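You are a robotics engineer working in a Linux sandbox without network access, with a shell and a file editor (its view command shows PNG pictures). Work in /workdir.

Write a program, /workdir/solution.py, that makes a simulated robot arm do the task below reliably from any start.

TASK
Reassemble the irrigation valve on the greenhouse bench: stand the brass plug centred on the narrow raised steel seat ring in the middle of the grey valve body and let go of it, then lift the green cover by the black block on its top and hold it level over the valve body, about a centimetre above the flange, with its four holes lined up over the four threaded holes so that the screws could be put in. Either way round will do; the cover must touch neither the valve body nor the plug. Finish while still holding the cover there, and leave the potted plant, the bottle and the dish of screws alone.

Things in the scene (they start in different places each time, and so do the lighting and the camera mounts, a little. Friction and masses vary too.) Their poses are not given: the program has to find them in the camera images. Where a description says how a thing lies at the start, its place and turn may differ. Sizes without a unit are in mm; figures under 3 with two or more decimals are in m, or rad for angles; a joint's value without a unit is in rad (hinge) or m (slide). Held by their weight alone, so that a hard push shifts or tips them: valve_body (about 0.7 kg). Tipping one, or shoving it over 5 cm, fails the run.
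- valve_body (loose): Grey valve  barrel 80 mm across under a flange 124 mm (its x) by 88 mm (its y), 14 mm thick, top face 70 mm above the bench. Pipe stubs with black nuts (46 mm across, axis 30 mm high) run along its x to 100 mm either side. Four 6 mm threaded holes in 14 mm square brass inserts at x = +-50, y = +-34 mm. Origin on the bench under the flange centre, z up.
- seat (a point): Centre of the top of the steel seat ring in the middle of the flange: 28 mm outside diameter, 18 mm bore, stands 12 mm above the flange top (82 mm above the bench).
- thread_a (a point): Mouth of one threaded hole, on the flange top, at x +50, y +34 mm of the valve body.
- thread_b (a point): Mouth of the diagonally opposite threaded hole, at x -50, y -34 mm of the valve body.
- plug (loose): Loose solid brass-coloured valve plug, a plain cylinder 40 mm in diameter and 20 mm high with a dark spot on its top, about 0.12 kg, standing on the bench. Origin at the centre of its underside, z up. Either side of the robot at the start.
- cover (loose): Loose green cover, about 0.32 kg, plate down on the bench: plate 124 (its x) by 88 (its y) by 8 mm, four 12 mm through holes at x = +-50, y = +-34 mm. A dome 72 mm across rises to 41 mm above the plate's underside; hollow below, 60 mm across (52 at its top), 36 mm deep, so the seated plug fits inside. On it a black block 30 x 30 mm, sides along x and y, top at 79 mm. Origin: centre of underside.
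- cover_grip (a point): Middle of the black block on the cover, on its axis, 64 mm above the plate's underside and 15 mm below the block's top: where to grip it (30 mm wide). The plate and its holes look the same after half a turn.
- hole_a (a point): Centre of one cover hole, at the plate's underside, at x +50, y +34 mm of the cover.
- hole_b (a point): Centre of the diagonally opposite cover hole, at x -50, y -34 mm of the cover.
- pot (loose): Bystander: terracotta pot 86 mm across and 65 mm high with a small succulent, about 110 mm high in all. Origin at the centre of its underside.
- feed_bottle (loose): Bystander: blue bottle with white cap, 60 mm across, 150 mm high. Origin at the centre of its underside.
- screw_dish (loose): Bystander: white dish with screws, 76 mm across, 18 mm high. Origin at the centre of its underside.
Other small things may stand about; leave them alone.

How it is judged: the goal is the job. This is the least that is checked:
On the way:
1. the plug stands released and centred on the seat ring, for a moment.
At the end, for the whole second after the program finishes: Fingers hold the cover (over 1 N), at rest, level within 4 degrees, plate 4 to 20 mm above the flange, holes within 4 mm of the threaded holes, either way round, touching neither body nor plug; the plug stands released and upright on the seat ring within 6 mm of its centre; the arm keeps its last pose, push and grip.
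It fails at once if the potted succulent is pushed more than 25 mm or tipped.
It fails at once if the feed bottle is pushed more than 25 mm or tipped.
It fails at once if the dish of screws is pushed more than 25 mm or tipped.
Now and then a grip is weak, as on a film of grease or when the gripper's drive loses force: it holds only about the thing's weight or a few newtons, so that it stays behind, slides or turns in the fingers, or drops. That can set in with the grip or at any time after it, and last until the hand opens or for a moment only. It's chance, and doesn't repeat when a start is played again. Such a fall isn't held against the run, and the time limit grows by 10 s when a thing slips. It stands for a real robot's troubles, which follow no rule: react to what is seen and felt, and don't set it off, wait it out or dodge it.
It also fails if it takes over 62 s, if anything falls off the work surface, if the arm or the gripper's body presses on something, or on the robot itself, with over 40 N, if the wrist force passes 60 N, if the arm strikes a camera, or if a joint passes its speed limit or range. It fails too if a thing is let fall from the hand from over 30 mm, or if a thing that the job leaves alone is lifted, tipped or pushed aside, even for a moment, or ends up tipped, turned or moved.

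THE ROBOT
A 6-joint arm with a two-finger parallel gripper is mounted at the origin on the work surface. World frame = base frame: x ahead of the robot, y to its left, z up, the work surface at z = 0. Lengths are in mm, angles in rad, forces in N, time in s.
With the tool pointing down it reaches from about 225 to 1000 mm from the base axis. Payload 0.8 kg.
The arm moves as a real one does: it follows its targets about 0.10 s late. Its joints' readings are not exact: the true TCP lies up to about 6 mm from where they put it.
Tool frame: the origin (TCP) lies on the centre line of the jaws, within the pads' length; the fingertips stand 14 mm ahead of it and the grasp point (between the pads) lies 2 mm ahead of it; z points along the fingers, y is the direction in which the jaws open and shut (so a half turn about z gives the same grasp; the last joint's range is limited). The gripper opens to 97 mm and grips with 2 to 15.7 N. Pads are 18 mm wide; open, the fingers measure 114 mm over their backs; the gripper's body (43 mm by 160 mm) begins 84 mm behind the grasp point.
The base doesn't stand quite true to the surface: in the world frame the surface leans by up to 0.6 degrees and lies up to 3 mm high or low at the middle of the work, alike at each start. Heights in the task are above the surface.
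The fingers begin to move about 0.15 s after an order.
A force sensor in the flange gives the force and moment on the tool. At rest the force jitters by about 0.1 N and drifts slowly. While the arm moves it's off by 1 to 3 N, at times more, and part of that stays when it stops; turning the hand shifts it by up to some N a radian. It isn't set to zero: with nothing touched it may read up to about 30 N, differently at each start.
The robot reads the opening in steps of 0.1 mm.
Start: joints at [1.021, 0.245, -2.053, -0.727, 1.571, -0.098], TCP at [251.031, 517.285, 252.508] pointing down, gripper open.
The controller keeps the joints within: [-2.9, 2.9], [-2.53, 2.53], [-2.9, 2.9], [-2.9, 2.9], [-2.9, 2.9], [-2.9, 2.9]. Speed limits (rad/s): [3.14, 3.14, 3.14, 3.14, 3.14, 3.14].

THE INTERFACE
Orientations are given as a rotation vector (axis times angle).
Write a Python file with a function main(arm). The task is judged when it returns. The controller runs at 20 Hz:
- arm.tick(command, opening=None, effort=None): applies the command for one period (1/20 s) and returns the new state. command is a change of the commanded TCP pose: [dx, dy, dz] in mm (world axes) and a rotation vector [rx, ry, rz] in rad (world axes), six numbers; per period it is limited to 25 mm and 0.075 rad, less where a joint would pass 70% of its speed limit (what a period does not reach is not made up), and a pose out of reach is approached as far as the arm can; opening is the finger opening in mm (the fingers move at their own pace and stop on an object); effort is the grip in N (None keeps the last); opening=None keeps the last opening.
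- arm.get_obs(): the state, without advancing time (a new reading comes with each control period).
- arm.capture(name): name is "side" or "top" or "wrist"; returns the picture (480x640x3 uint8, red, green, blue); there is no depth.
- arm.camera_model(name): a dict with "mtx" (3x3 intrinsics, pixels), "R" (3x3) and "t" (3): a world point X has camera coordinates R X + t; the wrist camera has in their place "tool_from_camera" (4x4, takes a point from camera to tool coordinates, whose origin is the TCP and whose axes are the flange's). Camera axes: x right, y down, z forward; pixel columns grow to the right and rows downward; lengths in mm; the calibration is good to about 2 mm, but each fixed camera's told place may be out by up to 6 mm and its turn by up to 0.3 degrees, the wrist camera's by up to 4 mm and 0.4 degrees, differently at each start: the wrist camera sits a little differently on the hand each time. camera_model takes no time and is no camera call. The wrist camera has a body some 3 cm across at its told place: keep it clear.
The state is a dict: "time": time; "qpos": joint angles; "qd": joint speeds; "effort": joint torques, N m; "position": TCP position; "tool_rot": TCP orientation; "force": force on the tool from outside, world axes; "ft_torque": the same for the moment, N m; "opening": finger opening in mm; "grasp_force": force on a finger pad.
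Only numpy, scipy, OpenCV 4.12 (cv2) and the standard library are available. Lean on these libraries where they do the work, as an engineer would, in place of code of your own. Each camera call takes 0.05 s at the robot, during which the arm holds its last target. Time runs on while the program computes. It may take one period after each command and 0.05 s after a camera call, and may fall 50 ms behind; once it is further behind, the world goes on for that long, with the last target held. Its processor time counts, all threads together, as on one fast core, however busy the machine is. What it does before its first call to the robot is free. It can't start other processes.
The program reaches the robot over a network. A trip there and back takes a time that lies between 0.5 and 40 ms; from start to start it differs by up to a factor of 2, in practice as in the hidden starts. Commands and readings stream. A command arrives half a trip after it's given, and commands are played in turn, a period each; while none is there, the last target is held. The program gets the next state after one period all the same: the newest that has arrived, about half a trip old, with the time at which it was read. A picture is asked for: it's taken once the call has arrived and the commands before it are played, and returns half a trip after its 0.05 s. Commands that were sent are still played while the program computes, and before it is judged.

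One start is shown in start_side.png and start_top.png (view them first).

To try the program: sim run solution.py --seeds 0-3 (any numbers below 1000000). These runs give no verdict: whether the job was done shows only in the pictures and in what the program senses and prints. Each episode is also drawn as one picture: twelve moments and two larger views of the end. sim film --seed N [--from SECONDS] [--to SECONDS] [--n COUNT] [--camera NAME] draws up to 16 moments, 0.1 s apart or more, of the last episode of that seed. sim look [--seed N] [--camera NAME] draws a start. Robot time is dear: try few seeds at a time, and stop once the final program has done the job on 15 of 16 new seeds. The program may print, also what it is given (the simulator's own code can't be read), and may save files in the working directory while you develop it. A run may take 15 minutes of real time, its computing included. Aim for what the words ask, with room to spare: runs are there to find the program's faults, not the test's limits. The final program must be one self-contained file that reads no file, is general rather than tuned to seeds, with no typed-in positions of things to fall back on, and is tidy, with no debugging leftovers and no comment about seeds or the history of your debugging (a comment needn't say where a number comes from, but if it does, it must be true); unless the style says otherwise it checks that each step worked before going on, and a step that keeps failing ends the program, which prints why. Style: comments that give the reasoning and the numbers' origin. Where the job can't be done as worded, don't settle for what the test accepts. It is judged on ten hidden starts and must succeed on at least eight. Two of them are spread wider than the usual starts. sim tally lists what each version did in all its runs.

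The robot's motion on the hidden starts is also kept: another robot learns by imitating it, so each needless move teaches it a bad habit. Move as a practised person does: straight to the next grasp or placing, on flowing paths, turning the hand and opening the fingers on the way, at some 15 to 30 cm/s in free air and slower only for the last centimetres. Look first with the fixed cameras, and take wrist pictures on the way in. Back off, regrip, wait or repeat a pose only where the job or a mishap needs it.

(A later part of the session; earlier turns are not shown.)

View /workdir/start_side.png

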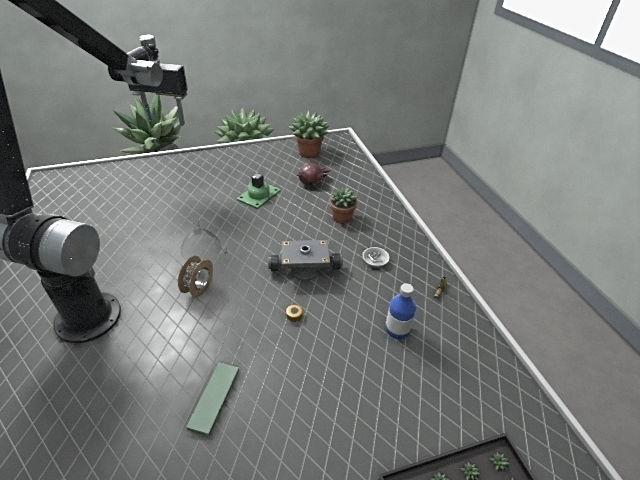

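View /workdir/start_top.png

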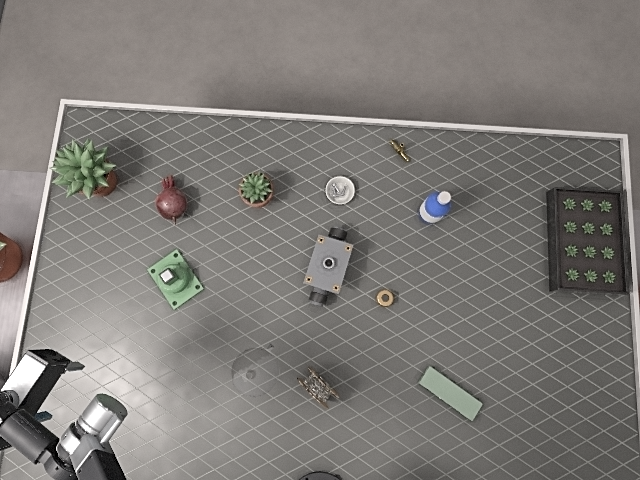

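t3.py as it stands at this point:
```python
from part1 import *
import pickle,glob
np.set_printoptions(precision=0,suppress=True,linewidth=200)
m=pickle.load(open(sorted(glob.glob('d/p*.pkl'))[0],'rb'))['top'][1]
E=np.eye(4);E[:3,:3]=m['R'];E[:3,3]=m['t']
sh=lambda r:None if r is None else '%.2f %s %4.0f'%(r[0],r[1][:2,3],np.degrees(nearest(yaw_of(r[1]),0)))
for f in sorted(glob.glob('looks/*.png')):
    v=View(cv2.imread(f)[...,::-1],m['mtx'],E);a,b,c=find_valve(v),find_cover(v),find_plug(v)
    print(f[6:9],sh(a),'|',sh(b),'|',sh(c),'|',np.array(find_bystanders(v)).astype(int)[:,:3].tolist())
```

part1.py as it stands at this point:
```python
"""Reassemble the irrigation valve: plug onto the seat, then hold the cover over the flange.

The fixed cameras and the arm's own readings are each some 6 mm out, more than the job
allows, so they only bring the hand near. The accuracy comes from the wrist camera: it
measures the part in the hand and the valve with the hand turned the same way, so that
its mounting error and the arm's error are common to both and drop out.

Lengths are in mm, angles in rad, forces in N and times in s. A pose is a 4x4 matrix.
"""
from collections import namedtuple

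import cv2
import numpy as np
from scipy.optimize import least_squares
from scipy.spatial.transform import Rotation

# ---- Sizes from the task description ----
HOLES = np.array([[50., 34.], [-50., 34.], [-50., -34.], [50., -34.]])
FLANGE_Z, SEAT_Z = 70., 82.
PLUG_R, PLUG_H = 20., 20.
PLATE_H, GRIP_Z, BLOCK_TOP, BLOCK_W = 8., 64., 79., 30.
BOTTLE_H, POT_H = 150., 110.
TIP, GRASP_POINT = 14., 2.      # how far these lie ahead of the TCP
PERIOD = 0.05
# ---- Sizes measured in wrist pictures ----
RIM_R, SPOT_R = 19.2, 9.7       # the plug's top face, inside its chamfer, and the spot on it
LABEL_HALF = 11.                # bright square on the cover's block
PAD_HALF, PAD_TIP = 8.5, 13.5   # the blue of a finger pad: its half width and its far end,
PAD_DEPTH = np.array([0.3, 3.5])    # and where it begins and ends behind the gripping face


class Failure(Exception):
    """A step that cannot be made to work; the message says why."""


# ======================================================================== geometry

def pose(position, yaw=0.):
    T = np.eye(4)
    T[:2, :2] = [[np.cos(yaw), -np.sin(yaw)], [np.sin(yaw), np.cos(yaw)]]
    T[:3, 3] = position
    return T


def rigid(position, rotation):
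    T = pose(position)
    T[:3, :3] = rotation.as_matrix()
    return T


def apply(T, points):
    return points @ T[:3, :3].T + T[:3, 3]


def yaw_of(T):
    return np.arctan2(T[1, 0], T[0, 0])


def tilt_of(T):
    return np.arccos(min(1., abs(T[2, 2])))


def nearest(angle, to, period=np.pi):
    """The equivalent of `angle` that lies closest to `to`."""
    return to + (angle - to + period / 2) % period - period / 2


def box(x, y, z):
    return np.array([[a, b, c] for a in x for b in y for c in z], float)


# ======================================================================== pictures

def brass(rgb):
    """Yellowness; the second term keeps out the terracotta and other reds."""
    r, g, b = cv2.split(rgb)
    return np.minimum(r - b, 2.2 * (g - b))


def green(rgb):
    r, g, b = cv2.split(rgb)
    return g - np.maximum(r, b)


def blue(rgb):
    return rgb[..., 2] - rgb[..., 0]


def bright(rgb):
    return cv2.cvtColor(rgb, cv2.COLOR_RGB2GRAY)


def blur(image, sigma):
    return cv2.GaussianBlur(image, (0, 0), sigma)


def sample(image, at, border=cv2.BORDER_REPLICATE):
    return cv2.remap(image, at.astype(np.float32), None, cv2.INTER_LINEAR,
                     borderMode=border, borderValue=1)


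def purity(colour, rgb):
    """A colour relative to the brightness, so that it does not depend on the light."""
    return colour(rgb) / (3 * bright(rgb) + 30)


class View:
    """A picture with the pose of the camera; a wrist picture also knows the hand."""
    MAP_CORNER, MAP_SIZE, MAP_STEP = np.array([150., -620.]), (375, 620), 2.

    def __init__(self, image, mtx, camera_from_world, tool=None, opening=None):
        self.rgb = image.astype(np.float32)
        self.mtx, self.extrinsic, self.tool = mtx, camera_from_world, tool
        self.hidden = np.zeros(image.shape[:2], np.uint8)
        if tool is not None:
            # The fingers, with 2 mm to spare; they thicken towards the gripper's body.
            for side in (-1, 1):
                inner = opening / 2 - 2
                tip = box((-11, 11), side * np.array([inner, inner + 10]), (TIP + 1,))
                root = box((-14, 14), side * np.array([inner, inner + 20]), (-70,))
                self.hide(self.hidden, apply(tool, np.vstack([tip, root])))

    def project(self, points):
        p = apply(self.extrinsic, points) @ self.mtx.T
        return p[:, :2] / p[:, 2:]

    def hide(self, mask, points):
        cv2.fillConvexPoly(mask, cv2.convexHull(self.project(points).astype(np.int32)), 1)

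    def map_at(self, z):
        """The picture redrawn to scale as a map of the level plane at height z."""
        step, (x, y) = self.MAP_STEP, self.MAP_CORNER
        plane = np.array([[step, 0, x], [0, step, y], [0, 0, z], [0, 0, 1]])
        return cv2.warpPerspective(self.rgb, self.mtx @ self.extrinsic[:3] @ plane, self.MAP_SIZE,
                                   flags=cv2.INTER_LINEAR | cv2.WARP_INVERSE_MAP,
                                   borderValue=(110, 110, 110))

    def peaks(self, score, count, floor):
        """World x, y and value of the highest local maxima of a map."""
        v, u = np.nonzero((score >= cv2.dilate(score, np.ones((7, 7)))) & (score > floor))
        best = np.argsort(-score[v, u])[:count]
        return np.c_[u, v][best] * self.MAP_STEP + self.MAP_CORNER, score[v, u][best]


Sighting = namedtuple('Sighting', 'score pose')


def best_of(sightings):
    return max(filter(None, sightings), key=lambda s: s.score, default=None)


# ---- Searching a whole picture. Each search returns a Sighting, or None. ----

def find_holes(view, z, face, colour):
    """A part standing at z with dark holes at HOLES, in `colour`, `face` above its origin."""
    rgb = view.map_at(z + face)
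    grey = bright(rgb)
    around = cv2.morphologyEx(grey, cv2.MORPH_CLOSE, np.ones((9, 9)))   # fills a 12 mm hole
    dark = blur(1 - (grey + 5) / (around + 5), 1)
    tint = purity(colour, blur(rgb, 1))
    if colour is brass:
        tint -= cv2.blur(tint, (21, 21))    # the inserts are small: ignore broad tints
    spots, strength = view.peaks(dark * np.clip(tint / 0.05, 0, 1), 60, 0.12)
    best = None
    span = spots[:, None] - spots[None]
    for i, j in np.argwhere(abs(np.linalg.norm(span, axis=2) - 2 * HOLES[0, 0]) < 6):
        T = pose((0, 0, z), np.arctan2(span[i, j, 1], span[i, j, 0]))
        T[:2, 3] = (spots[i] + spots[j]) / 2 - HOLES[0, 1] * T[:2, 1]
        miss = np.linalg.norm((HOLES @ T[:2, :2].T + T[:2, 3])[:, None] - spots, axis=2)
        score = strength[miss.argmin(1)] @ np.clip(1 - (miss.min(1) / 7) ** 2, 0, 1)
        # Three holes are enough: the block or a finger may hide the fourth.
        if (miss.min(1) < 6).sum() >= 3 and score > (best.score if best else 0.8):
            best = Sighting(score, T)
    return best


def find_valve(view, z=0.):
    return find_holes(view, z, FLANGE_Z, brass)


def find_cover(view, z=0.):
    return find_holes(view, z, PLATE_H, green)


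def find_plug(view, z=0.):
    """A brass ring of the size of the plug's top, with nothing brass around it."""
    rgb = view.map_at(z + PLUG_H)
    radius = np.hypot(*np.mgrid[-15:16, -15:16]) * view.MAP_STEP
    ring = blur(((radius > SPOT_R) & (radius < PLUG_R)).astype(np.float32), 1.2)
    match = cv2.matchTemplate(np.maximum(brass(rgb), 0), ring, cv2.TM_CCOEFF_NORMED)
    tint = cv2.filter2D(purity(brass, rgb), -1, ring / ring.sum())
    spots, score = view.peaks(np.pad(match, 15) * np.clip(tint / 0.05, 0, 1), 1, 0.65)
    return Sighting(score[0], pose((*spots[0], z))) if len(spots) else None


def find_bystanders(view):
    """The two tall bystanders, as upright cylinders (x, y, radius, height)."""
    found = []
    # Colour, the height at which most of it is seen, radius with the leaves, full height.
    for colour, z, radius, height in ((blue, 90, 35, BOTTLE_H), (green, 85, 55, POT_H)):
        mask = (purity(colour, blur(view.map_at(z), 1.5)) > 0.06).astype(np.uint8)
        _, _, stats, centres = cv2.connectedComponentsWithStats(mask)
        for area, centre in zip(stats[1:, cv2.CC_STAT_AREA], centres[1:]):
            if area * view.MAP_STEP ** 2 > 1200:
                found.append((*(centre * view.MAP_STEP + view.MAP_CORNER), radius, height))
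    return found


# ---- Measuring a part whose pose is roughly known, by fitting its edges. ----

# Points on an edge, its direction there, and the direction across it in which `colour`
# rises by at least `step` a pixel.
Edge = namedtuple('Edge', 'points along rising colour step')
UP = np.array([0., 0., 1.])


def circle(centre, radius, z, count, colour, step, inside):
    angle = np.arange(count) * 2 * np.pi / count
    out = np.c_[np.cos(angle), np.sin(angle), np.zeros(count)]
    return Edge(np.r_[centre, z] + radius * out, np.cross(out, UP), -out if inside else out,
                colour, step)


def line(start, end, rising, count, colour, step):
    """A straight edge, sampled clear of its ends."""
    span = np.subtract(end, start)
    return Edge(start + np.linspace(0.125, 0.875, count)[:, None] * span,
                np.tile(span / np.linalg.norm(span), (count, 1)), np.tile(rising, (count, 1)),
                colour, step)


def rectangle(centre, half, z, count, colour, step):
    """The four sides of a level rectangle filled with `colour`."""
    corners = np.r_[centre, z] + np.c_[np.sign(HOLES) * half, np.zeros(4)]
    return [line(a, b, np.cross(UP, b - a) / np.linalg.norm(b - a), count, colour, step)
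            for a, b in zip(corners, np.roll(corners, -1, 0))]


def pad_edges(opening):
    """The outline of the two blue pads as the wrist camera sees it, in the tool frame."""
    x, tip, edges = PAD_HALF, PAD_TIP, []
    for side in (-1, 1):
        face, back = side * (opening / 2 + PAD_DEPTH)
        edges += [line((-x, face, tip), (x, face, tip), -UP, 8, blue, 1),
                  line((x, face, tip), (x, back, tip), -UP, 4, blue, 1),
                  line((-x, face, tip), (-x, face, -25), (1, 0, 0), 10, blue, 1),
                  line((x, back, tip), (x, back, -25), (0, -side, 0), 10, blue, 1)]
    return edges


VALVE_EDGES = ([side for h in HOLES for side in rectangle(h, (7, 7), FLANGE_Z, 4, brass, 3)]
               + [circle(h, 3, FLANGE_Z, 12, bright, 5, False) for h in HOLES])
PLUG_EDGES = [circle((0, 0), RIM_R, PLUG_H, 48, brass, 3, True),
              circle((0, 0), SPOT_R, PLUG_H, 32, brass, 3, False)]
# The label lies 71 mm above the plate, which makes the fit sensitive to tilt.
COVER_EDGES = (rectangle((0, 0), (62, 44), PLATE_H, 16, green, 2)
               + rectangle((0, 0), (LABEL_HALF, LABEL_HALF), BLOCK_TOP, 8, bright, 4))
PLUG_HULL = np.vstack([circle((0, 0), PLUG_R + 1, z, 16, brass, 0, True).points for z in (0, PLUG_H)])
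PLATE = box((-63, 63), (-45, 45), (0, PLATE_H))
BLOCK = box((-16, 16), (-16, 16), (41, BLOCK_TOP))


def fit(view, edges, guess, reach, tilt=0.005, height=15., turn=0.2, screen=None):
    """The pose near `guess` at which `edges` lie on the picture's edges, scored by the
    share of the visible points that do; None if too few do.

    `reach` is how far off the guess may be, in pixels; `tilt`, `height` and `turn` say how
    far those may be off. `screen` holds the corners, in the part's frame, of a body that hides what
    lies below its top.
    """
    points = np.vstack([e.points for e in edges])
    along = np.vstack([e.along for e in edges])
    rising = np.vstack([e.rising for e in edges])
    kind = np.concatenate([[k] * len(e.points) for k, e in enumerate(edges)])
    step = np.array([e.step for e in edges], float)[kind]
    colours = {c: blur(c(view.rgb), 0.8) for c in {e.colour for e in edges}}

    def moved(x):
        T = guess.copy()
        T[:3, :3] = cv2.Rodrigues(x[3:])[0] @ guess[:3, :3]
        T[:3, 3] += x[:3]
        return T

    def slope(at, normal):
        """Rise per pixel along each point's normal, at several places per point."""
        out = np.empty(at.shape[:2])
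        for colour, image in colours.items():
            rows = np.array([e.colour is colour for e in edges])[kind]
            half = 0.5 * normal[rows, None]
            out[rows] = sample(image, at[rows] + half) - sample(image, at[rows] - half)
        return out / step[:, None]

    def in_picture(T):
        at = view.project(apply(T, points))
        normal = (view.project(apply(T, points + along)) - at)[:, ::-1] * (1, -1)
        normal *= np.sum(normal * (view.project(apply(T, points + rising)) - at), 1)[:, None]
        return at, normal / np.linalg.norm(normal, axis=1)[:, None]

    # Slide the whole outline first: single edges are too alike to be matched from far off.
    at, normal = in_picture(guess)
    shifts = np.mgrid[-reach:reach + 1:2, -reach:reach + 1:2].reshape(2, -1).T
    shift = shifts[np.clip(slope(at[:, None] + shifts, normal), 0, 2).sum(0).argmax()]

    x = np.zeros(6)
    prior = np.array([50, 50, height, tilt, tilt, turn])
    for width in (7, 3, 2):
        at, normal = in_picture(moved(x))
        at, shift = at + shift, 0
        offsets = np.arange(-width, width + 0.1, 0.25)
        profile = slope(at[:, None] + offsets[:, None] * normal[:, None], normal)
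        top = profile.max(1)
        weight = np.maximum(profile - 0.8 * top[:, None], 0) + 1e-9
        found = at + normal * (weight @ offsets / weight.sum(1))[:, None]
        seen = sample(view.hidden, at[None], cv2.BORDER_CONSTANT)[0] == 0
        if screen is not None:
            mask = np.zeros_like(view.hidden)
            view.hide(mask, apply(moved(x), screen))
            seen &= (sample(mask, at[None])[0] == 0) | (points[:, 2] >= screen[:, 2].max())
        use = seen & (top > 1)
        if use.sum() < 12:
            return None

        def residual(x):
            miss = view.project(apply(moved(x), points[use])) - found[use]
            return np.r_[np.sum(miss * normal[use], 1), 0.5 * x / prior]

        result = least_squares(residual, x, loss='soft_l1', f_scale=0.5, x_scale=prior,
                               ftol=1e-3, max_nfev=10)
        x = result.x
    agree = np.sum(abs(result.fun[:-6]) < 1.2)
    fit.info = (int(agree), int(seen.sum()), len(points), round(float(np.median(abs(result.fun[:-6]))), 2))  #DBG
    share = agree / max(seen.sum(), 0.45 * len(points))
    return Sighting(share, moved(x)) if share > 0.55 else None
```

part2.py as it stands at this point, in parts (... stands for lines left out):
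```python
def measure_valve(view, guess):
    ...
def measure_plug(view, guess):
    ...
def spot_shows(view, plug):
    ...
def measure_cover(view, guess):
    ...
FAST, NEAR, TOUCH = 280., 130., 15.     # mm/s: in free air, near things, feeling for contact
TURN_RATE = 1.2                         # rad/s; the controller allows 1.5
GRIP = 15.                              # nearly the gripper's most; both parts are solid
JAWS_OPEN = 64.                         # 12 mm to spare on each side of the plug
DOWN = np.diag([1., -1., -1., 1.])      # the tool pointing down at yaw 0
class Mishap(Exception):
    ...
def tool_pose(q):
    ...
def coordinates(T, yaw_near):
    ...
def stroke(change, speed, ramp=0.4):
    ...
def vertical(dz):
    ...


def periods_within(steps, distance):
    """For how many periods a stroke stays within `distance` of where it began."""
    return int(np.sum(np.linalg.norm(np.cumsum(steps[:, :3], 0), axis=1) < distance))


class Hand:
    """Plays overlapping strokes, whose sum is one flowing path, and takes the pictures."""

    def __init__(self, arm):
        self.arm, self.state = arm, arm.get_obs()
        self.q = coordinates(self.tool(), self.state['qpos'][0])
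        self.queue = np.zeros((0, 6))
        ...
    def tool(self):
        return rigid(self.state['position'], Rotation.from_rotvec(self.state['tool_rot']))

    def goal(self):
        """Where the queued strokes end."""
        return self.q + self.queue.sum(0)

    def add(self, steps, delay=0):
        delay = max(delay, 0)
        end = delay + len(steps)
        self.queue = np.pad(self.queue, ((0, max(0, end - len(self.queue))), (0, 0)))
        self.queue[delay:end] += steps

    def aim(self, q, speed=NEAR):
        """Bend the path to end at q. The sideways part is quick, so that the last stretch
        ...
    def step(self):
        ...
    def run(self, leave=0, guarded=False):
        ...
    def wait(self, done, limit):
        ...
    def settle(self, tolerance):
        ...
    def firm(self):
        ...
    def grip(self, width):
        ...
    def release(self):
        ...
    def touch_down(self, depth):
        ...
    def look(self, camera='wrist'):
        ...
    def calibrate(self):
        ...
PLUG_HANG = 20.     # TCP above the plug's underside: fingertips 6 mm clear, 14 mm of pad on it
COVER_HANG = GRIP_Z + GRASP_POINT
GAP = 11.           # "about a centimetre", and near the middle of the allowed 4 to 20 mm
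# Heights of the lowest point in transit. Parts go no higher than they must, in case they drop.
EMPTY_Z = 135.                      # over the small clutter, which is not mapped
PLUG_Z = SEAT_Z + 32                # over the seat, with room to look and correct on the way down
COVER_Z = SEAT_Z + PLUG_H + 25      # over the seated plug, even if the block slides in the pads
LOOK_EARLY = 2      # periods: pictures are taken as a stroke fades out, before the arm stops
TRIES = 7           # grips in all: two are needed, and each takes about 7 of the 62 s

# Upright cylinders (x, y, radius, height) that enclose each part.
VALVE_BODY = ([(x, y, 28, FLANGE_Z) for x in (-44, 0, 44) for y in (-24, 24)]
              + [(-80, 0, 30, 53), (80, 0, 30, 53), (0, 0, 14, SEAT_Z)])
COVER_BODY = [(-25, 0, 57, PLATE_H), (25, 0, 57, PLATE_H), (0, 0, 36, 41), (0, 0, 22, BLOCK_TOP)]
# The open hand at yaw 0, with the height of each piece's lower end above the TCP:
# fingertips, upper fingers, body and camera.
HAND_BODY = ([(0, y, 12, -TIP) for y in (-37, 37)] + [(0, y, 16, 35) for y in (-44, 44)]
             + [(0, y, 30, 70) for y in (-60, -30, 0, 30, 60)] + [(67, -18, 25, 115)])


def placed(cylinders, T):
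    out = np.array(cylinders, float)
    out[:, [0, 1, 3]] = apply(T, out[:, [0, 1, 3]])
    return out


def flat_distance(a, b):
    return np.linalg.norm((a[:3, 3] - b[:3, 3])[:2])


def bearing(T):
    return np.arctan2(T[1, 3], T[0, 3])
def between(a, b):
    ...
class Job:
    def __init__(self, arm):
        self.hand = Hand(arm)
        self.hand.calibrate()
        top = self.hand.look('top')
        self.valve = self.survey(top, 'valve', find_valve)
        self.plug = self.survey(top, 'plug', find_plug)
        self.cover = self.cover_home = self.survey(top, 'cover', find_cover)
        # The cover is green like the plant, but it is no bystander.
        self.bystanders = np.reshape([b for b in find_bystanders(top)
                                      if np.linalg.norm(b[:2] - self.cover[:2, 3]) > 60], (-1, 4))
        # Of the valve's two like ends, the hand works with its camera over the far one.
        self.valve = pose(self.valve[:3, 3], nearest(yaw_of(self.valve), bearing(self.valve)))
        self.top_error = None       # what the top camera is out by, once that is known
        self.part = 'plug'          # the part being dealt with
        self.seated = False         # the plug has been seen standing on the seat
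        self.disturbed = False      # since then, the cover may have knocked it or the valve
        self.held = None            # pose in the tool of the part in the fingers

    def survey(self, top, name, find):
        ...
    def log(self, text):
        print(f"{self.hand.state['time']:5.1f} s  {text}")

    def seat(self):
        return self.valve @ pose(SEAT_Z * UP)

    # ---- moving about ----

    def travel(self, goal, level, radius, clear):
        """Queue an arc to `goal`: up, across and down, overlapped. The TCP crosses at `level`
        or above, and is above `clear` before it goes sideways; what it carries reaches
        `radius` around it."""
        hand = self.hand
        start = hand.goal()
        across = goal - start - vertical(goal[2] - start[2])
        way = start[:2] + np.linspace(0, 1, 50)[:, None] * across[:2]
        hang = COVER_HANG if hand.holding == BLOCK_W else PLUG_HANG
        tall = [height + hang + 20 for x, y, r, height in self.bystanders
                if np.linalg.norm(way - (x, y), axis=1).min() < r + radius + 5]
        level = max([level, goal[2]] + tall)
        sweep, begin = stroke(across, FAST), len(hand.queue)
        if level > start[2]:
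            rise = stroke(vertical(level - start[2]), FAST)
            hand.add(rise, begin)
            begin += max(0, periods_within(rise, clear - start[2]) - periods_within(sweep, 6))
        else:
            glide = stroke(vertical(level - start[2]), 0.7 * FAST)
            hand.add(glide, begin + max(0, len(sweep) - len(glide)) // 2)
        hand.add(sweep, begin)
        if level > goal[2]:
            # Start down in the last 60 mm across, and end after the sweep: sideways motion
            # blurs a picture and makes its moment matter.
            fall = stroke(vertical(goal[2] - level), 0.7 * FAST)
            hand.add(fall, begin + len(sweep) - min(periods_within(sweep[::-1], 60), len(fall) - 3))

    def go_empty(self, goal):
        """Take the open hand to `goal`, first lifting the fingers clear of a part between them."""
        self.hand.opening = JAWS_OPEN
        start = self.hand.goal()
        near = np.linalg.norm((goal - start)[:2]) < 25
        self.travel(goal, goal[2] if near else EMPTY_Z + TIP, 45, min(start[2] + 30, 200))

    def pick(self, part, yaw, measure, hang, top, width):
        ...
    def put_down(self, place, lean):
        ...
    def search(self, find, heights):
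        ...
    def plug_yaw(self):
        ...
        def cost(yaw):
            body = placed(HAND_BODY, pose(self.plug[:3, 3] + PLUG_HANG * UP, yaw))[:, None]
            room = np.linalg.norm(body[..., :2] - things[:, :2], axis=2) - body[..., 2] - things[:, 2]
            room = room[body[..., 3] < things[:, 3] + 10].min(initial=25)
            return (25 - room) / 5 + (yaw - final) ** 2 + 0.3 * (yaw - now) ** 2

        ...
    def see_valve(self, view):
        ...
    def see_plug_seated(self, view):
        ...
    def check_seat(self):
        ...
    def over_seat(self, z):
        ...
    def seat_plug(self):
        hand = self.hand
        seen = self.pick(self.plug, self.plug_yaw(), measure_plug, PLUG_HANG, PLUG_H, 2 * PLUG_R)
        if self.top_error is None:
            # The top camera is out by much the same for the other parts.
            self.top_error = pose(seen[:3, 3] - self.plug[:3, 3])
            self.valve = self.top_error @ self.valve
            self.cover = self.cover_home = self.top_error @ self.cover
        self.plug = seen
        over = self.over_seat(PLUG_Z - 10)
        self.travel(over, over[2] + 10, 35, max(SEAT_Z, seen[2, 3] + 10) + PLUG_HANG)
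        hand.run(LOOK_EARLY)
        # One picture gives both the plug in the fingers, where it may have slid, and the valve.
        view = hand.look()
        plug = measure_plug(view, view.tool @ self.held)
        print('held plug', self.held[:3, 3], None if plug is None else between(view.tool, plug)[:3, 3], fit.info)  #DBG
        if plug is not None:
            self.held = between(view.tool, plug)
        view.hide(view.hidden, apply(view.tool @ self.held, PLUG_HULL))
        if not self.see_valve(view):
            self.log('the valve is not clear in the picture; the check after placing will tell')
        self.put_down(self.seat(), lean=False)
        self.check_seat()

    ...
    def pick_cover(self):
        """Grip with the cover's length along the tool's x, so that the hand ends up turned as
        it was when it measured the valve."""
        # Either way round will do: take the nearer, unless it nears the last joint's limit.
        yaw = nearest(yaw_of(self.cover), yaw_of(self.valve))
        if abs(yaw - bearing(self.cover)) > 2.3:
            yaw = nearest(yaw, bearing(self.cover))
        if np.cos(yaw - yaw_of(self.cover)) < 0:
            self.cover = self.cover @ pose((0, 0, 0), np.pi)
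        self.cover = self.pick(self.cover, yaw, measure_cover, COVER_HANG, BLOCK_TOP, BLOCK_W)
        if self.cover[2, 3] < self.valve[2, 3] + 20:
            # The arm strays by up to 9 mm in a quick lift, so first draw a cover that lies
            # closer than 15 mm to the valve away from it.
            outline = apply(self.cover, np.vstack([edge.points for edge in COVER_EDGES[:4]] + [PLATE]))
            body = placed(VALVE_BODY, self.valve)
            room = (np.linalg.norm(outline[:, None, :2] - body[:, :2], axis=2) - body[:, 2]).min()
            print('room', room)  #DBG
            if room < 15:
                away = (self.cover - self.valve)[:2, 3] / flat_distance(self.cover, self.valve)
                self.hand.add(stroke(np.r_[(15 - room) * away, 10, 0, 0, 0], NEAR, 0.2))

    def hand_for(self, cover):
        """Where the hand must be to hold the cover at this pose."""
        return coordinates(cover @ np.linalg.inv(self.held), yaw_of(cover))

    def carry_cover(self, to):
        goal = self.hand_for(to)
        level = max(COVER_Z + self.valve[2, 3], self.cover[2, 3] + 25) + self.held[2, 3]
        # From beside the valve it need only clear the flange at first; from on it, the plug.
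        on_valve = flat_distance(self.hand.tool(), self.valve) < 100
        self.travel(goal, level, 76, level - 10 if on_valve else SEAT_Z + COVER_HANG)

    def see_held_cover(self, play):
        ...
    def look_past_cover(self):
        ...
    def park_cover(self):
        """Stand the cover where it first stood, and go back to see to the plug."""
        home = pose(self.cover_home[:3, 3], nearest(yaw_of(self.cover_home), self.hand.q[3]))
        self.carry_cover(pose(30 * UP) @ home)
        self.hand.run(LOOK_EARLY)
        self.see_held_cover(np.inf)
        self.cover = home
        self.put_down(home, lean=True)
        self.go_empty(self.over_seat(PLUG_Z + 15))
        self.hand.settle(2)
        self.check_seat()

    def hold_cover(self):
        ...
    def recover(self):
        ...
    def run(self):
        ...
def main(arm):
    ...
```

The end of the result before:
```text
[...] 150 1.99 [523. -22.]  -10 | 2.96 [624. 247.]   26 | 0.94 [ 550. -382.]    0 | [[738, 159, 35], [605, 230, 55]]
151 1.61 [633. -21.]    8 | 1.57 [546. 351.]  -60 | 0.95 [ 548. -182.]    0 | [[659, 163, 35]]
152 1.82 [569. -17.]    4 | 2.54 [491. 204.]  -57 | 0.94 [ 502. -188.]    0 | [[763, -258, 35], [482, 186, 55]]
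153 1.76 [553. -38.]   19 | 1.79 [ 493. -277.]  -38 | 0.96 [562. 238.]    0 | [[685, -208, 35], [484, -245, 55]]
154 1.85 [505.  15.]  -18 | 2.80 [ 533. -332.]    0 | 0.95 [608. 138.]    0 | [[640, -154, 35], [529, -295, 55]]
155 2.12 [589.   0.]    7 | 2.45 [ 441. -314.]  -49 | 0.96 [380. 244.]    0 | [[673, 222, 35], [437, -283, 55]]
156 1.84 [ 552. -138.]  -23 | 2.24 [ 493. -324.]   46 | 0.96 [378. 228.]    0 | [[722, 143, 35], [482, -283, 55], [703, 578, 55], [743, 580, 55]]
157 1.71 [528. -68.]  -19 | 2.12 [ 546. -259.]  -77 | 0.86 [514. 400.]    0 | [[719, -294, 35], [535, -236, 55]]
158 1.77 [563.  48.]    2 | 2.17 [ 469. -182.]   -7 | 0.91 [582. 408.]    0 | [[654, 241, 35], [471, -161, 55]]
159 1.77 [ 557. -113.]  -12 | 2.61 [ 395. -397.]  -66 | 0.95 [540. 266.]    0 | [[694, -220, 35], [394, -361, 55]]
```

```bash
cd /workdir; python3 - <<'E'
s=open('part1.py').read()
def rep(a,b):
    global s
    assert s.count(a)==1,a
    s=s.replace(a,b)
a=s.index('def find_bystanders');b=s.index('# ---- Measuring a part')
s=s[:a]+'''def find_bystanders(view):
    """The tall bystanders, as upright cylinders (x, y, radius, height)."""
    radius = np.hypot(*np.mgrid[-25:26, -25:26]) * view.MAP_STEP

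    def share(colour, rgb, level, inner, outer):
        """How much of a ring around each place has the colour."""
        ring = ((radius >= inner) & (radius < outer)).astype(np.float32)
        return cv2.filter2D(np.clip(purity(colour, rgb) / level, 0, 1), -1, ring / ring.sum())

    # Each is mapped at the height where most of its colour is. The bottle is a blue patch;
    # a plant is green inside a terracotta rim, which tells it from the cover.
    bottle = share(blue, view.map_at(90), 0.15, 0, 30)
    rgb = view.map_at(70)
    plant = share(green, rgb, 0.03, 0, 30) * share(red, rgb, 0.06, 34, 48)
    print(view.peaks(bottle, 2, .05, 25)[1], view.peaks(plant, 3, .01, 25)[1], end=' ')  #DBG
    return np.reshape([(*xy, 35, BOTTLE_H) for xy in view.peaks(bottle, 1, 0.4)[0]]
                      + [(*xy, 50, POT_H) for xy in view.peaks(plant, 2, 0.15, 25)[0]], (-1, 4))


'''+s[b:]
rep('''def blue(rgb):''','''def red(rgb):
    return rgb[..., 0] - rgb[..., 1]


def blue(rgb):''')
rep("def peaks(self, score, count, floor):","def peaks(self, score, count, floor, size=7):")
rep("np.ones((7, 7))","np.ones((size, size))")
open('part1.py','w').write(s)

s=open('part2.py').read()
rep('''        # The cover is green like the plant, but it is no bystander.
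        self.bystanders = np.reshape([b for b in find_bystanders(top)
                                      if np.linalg.norm(b[:2] - self.cover[:2, 3]) > 60], (-1, 4))
''','''        self.bystanders = find_bystanders(top)
''')
rep('''            self.cover = self.cover_home = self.top_error @ self.cover
''','''            self.cover = self.cover_home = self.top_error @ self.cover
            self.bystanders[:, :2] += self.top_error[:2, 3]
''')
rep('''    def add(self, steps, delay=0):
        delay = max(delay, 0)
        end = delay + len(steps)
        self.queue = np.pad(self.queue, ((0, max(0, end - len(self.queue))), (0, 0)))
        self.queue[delay:end] += steps
''','''    def add(self, steps, delay=0):
        self.queue = overlay(self.queue, steps, delay)
''')
rep('''class Hand:''','''def overlay(steps, more, delay):
    """The sum of two strokes, the second starting `delay` periods after the first."""
    delay = max(delay, 0)
    total = np.pad(steps, ((0, max(0, delay + len(more) - len(steps))), (0, 0)))
    total[delay:delay + len(more)] += more
    return total


def arc(start, goal, level, clear, bow):
    """Up, across and down, overlapped into one curve. It crosses at height `level`, is above
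    `clear` before it goes sideways, and swings `bow` to the left of the straight way."""
    across = goal - start - vertical(goal[2] - start[2])
    sweep = stroke(across, FAST)
    if bow:
        length = max(np.linalg.norm(across[:2]), 1.)
        done = np.r_[0, np.cumsum(np.linalg.norm(sweep, axis=1))] / max(np.linalg.norm(across), 1e-9)
        sweep[:, :2] += np.outer(np.diff(np.sin(np.pi * done)), (-across[1], across[0])) * bow / length
    if level > start[2]:
        steps = stroke(vertical(level - start[2]), FAST)
        begin = max(0, periods_within(steps, clear - start[2]) - periods_within(sweep, 6))
    else:
        glide, begin = stroke(vertical(level - start[2]), 0.7 * FAST), 0
        steps = overlay(glide[:0], glide, (len(sweep) - len(glide)) // 2)
    steps = overlay(steps, sweep, begin)
    if level > goal[2]:
        # Start down in the last 60 mm across, and end after the sweep: sideways motion
        # blurs a picture and makes its moment matter.
        fall = stroke(vertical(goal[2] - level), 0.7 * FAST)
        steps = overlay(steps, fall, begin + len(sweep) - min(periods_within(sweep[::-1], 60), len(fall) - 3))
    return steps


class Hand:''')
a=s.index('    def travel(');b=s.index('    def go_empty')
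s=s[:a]+'''    def travel(self, goal, level, clear, load=()):
        """Queue the most direct arc to `goal` that keeps the hand and its load 20 mm from
        the tall bystanders: straight, or bowed around them, or at last over them."""
        start, body = self.hand.goal(), HAND_BODY + list(load)
        level = max(level, goal[2])
        high = max(level, BOTTLE_H + 20 - min(piece[3] for piece in body))
        enough = min(20, room(body, np.array([start, goal]), self.bystanders) - 2)
        options = [(level, clear, bow) for bow in (0, 25, -25, 50, -50, 80, -80)] + [(high, high - 10, 0)]
        best = None
        for option in options:
            steps = arc(start, goal, *option)
            space = room(body, start + np.cumsum(steps, 0), self.bystanders)
            if best is None or space > best[0]:
                best = space, steps
            if space >= enough:
                break
        print('travel', option, round(space), round(enough))  #DBG
        self.hand.add(best[1], len(self.hand.queue))

'''+s[b:]
rep("EMPTY_Z + TIP, 45, min(","EMPTY_Z + TIP, min(")
rep("over[2] + 10, 35, max(SEAT_Z, seen[2, 3] + 10) + PLUG_HANG)","over[2] + 10, max(SEAT_Z, seen[2, 3] + 10) + PLUG_HANG,\n                    [(0, 0, PLUG_R, -PLUG_HANG)])")
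rep("self.travel(goal, level, 76, level - 10 if on_valve else SEAT_Z + COVER_HANG)","self.travel(goal, level, level - 10 if on_valve else SEAT_Z + COVER_HANG,\n                    [(x, y, r, -COVER_HANG) for x, y, r in SLAB])")
a=s.index('# Upright cylinders');b=s.index('# The open hand at yaw 0')
s=s[:a]+'''# Upright cylinders (x, y, radius, height) that enclose each part. The flange and the
# cover's plate have the same 124 by 88 mm outline.
SLAB = [(x, y, 26) for x in (-44, 0, 44) for y in (-26, 26)]
VALVE_BODY = [(*c, FLANGE_Z) for c in SLAB] + [(-80, 0, 30, 53), (80, 0, 30, 53), (0, 0, 14, SEAT_Z)]
COVER_BODY = [(*c, PLATE_H) for c in SLAB] + [(0, 0, 36, 41), (0, 0, 22, BLOCK_TOP)]
'''+s[b:]
rep('''def flat_distance(''','''def room(body, path, things):
    """The least gap between `body`, carried along a path of (x, y, z, yaw), and those
    `things` that it does not pass at least 10 mm above."""
    pieces = np.vstack([placed(body, pose(q[:3], q[3])) for q in path])[:, None]
    gap = np.linalg.norm(pieces[..., :2] - things[:, :2], axis=2) - pieces[..., 2] - things[:, 2]
    return gap[pieces[..., 3] < things[:, 3] + 10].min(initial=100)


def flat_distance(''')
rep('''            body = placed(HAND_BODY, pose(self.plug[:3, 3] + PLUG_HANG * UP, yaw))[:, None]
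            room = np.linalg.norm(body[..., :2] - things[:, :2], axis=2) - body[..., 2] - things[:, 2]
            room = room[body[..., 3] < things[:, 3] + 10].min(initial=25)
            return (25 - room) / 5 +''','''            space = room(HAND_BODY, [np.r_[self.plug[:3, 3] + PLUG_HANG * UP, yaw]], things)
            return max(0, 25 - space) / 5 +''')
a=s.index('            # The arm strays by up to 9');b=s.index('    def hand_for')
s=s[:a]+'''            # The arm strays by up to 9 mm in a quick lift, so first draw the cover away if it
            # lies close to the valve. The cylinders already overlap their parts by up to 8 mm.
            space = room([(*c, 0) for c in SLAB], [np.r_[self.cover[:3, 3], yaw_of(self.cover)]],
                         placed(VALVE_BODY, self.valve))
            print('room', space)  #DBG
            if space < 5:
                away = (self.cover - self.valve)[:2, 3] / flat_distance(self.cover, self.valve)
                self.hand.add(stroke(np.r_[(10 - space) * away, 10, 0, 0, 0], NEAR, 0.2))

'''+s[b:]
rep("np.linalg.inv(self.held), yaw_of(cover))","np.linalg.inv(self.held), bearing(cover))")
rep("nearest(yaw_of(self.cover_home), self.hand.q[3])","nearest(yaw_of(self.cover_home), bearing(self.cover_home))")
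open('part2.py','w').write(s)
E
sed -i "s/print(f\[6:9\].*/print(f[6:9],np.array(find_bystanders(v)).astype(int)[:,:3].tolist())/; s/precision=0/precision=2/" t3.py; python3 t3.py
```

```text
[0.8  0.12] [0.47 0.31 0.07] 100 [[844, 234, 35], [742, -162, 50], [716, 608, 50]]
[0.8  0.19] [0.53 0.29 0.12] 101 [[722, -218, 35], [686, 248, 50], [758, 578, 50]]
[0.78 0.17] [0.41 0.28 0.05] 102 [[702, 296, 35], [702, -178, 50], [716, 594, 50]]
[0.77 0.14] [0.52 0.35 0.09] 103 [[764, 202, 35], [682, -194, 50], [748, 610, 50]]
[0.77 0.09] [0.47 0.36 0.08] 104 [[678, -188, 35], [722, 192, 50], [742, 612, 50]]
[0.77 0.18] [0.44 0.29 0.06] 105 [[706, 144, 35], [682, -244, 50], [746, 578, 50]]
[0.77 0.13] [0.51 0.29 0.08] 106 [[740, 134, 35], [704, -248, 50], [716, 572, 50]]
[0.79 0.2 ] [0.51 0.29 0.09] 107 [[688, -246, 35], [698, 232, 50], [742, 596, 50]]
[0.79 0.14] [0.47 0.29 0.06] 108 [[650, -200, 35], [652, 282, 50], [732, 580, 50]]
[0.81 0.05] [0.52 0.4  0.09] 109 [[712, -238, 35], [742, 272, 50], [758, 618, 50]]
[0.77 0.17] [0.44 0.28 0.04] 110 [[680, 168, 35], [720, -244, 50], [724, 570, 50]]
[0.77 0.24] [0.49 0.28 0.09] 111 [[728, -188, 35], [714, 224, 50], [720, 592, 50]]
[0.78 0.13] [0.49 0.3  0.09] 112 [[748, -164, 35], [730, 292, 50], [752, 590, 50]]
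[0.73 0.12] [0.42 0.29 0.05] 113 [[698, 120, 35], [692, -266, 50], [722, 558, 50]]
[0.81 0.17] [0.47 0.28 0.08] 114 [[722, -222, 35], [762, 202, 50], [762, 590, 50]]
[0.78 0.19] [0.44 0.29 0.07] 115 [[692, 212, 35], [732, -172, 50], [748, 594, 50]]
[0.8  0.16] [0.49 0.37 0.08] 116 [[744, -204, 35], [750, 202, 50], [736, 618, 50]]
[0.78 0.26] [0.53 0.3  0.06] 117 [[664, -236, 35], [696, 224, 50], [714, 582, 50]]
[0.8  0.14] [0.47 0.28 0.1 ] 118 [[738, -212, 35], [694, 182, 50], [732, 568, 50]]
[0.81 0.21] [0.45 0.28 0.08] 119 [[754, 204, 35], [678, -268, 50], [738, 574, 50]]
[0.8 0.2] [0.54 0.29 0.09] 120 [[660, -276, 35], [696, 238, 50], [726, 594, 50]]
[0.75 0.29] [0.39 0.26 0.08] 121 [[718, -176, 35], [710, 244, 50], [710, 592, 50]]
[0.68 0.12] [0.43 0.29 0.06] 122 [[722, 214, 35], [748, -244, 50], [730, 574, 50]]
[0.74 0.2 ] [0.5  0.3  0.09] 123 [[678, -150, 35], [676, 254, 50], [732, 590, 50]]
[0.75 0.15] [0.52 0.29 0.09] 124 [[642, 264, 35], [750, -266, 50], [736, 568, 50]]
[0.78 0.12] [0.45 0.26 0.06] 125 [[768, 150, 35], [720, -244, 50], [738, 582, 50]]
[0.79 0.09] [0.47 0.28 0.08] 126 [[736, -244, 35], [734, 136, 50], [746, 584, 50]]
[0.75 0.1 ] [0.43 0.28 0.09] 127 [[676, 260, 35], [716, -236, 50], [734, 592, 50]]
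[0.74 0.21] [0.5  0.28 0.11] 128 [[746, 138, 35], [666, -218, 50], [754, 596, 50]]
[0.76 0.29] [0.46 0.28 0.07] 129 [[664, 260, 35], [702, -296, 50], [706, 562, 50]]
[0.75 0.13] [0.46 0.28 0.09] 130 [[708, -154, 35], [666, 284, 50], [728, 584, 50]]
[0.75 0.11] [0.47 0.29 0.09] 131 [[710, 174, 35], [674, -238, 50], [752, 568, 50]]
[0.75 0.12] [0.46 0.28 0.1 ] 132 [[680, -160, 35], [726, 244, 50], [694, 580, 50]]
[0.7  0.17] [0.46 0.26 0.07] 133 [[662, 140, 35], [668, -240, 50], [706, 552, 50]]
[0.77 0.18] [0.41 0.3  0.04] 134 [[694, 236, 35], [688, -228, 50], [726, 606, 50]]
[0.76 0.18] [0.53 0.28 0.13] 135 [[718, 192, 35], [730, -274, 50], [704, 592, 50]]
[0.74 0.17] [0.51 0.3  0.1 ] 136 [[702, 200, 35], [730, -244, 50], [744, 606, 50]]
[0.76 0.1 ] [0.4  0.28 0.08] 137 [[622, -274, 35], [742, 130, 50], [736, 570, 50]]
[0.78 0.18] [0.43 0.19 0.07] 138 [[732, -200, 35], [732, 232, 50], [726, 598, 50]]
[0.82 0.16] [0.37 0.27 0.1 ] 139 [[742, -284, 35], [714, 174, 50], [752, 578, 50]]
[0.81 0.06] [0.49 0.45 0.08] 140 [[724, -236, 35], [746, 618, 50], [686, 234, 50]]
[0.77 0.14] [0.46 0.29 0.12] 141 [[682, 206, 35], [698, -188, 50], [730, 562, 50]]
[0.79 0.14] [0.48 0.29 0.07] 142 [[682, -260, 35], [704, 206, 50], [750, 592, 50]]
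[0.77 0.21] [0.44 0.28 0.1 ] 143 [[744, 196, 35], [678, -244, 50], [734, 582, 50]]
[0.75 0.21] [0.47 0.4  0.1 ] 144 [[690, 248, 35], [718, -236, 50], [712, 618, 50]]
[0.79] [0.48 0.29 0.08] 145 [[738, 154, 35], [700, -246, 50], [734, 586, 50]]
[0.7] [0.43 0.41 0.09] 146 [[702, 226, 35], [644, 618, 50], [710, -218, 50]]
[0.81 0.22] [0.47 0.28 0.04] 147 [[722, -244, 35], [682, 154, 50], [718, 570, 50]]
[0.74 0.19] [0.51 0.29 0.07] 148 [[646, 206, 35], [668, -140, 50], [700, 582, 50]]
[0.76 0.17] [0.45 0.29 0.03] 149 [[732, 132, 35], [708, -190, 50], [742, 568, 50]]
[0.78 0.1 ] [0.47 0.28 0.09] 150 [[742, 160, 35], [712, -142, 50], [752, 592, 50]]
[0.65 0.11] [0.47 0.24 0.1 ] 151 [[664, 164, 35], [748, -298, 50], [750, 574, 50]]
[0.82 0.09] [0.52 0.31 0.08] 152 [[764, -260, 35], [730, 126, 50], [730, 578, 50]]
[0.74 0.16] [0.41 0.27 0.08] 153 [[688, -212, 35], [704, 180, 50], [740, 586, 50]]
[0.73] [0.45 0.32 0.08] 154 [[644, -156, 35], [714, 158, 50], [726, 608, 50]]
[0.76] [0.43 0.4  0.1 ] 155 [[676, 224, 35], [722, -244, 50], [722, 618, 50]]
[0.75 0.2 ] [0.45 0.28 0.05] 156 [[726, 146, 35], [682, -246, 50], [710, 564, 50]]
[0.85 0.07] [0.46 0.3  0.09] 157 [[720, -296, 35], [716, 228, 50], [728, 606, 50]]
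[0.7] [0.43 0.27 0.09] 158 [[658, 242, 35], [718, -156, 50], [746, 584, 50]]
[0.77 0.13] [0.48 0.29 0.06] 159 [[696, -222, 35], [694, 184, 50], [712, 560, 50]]
```

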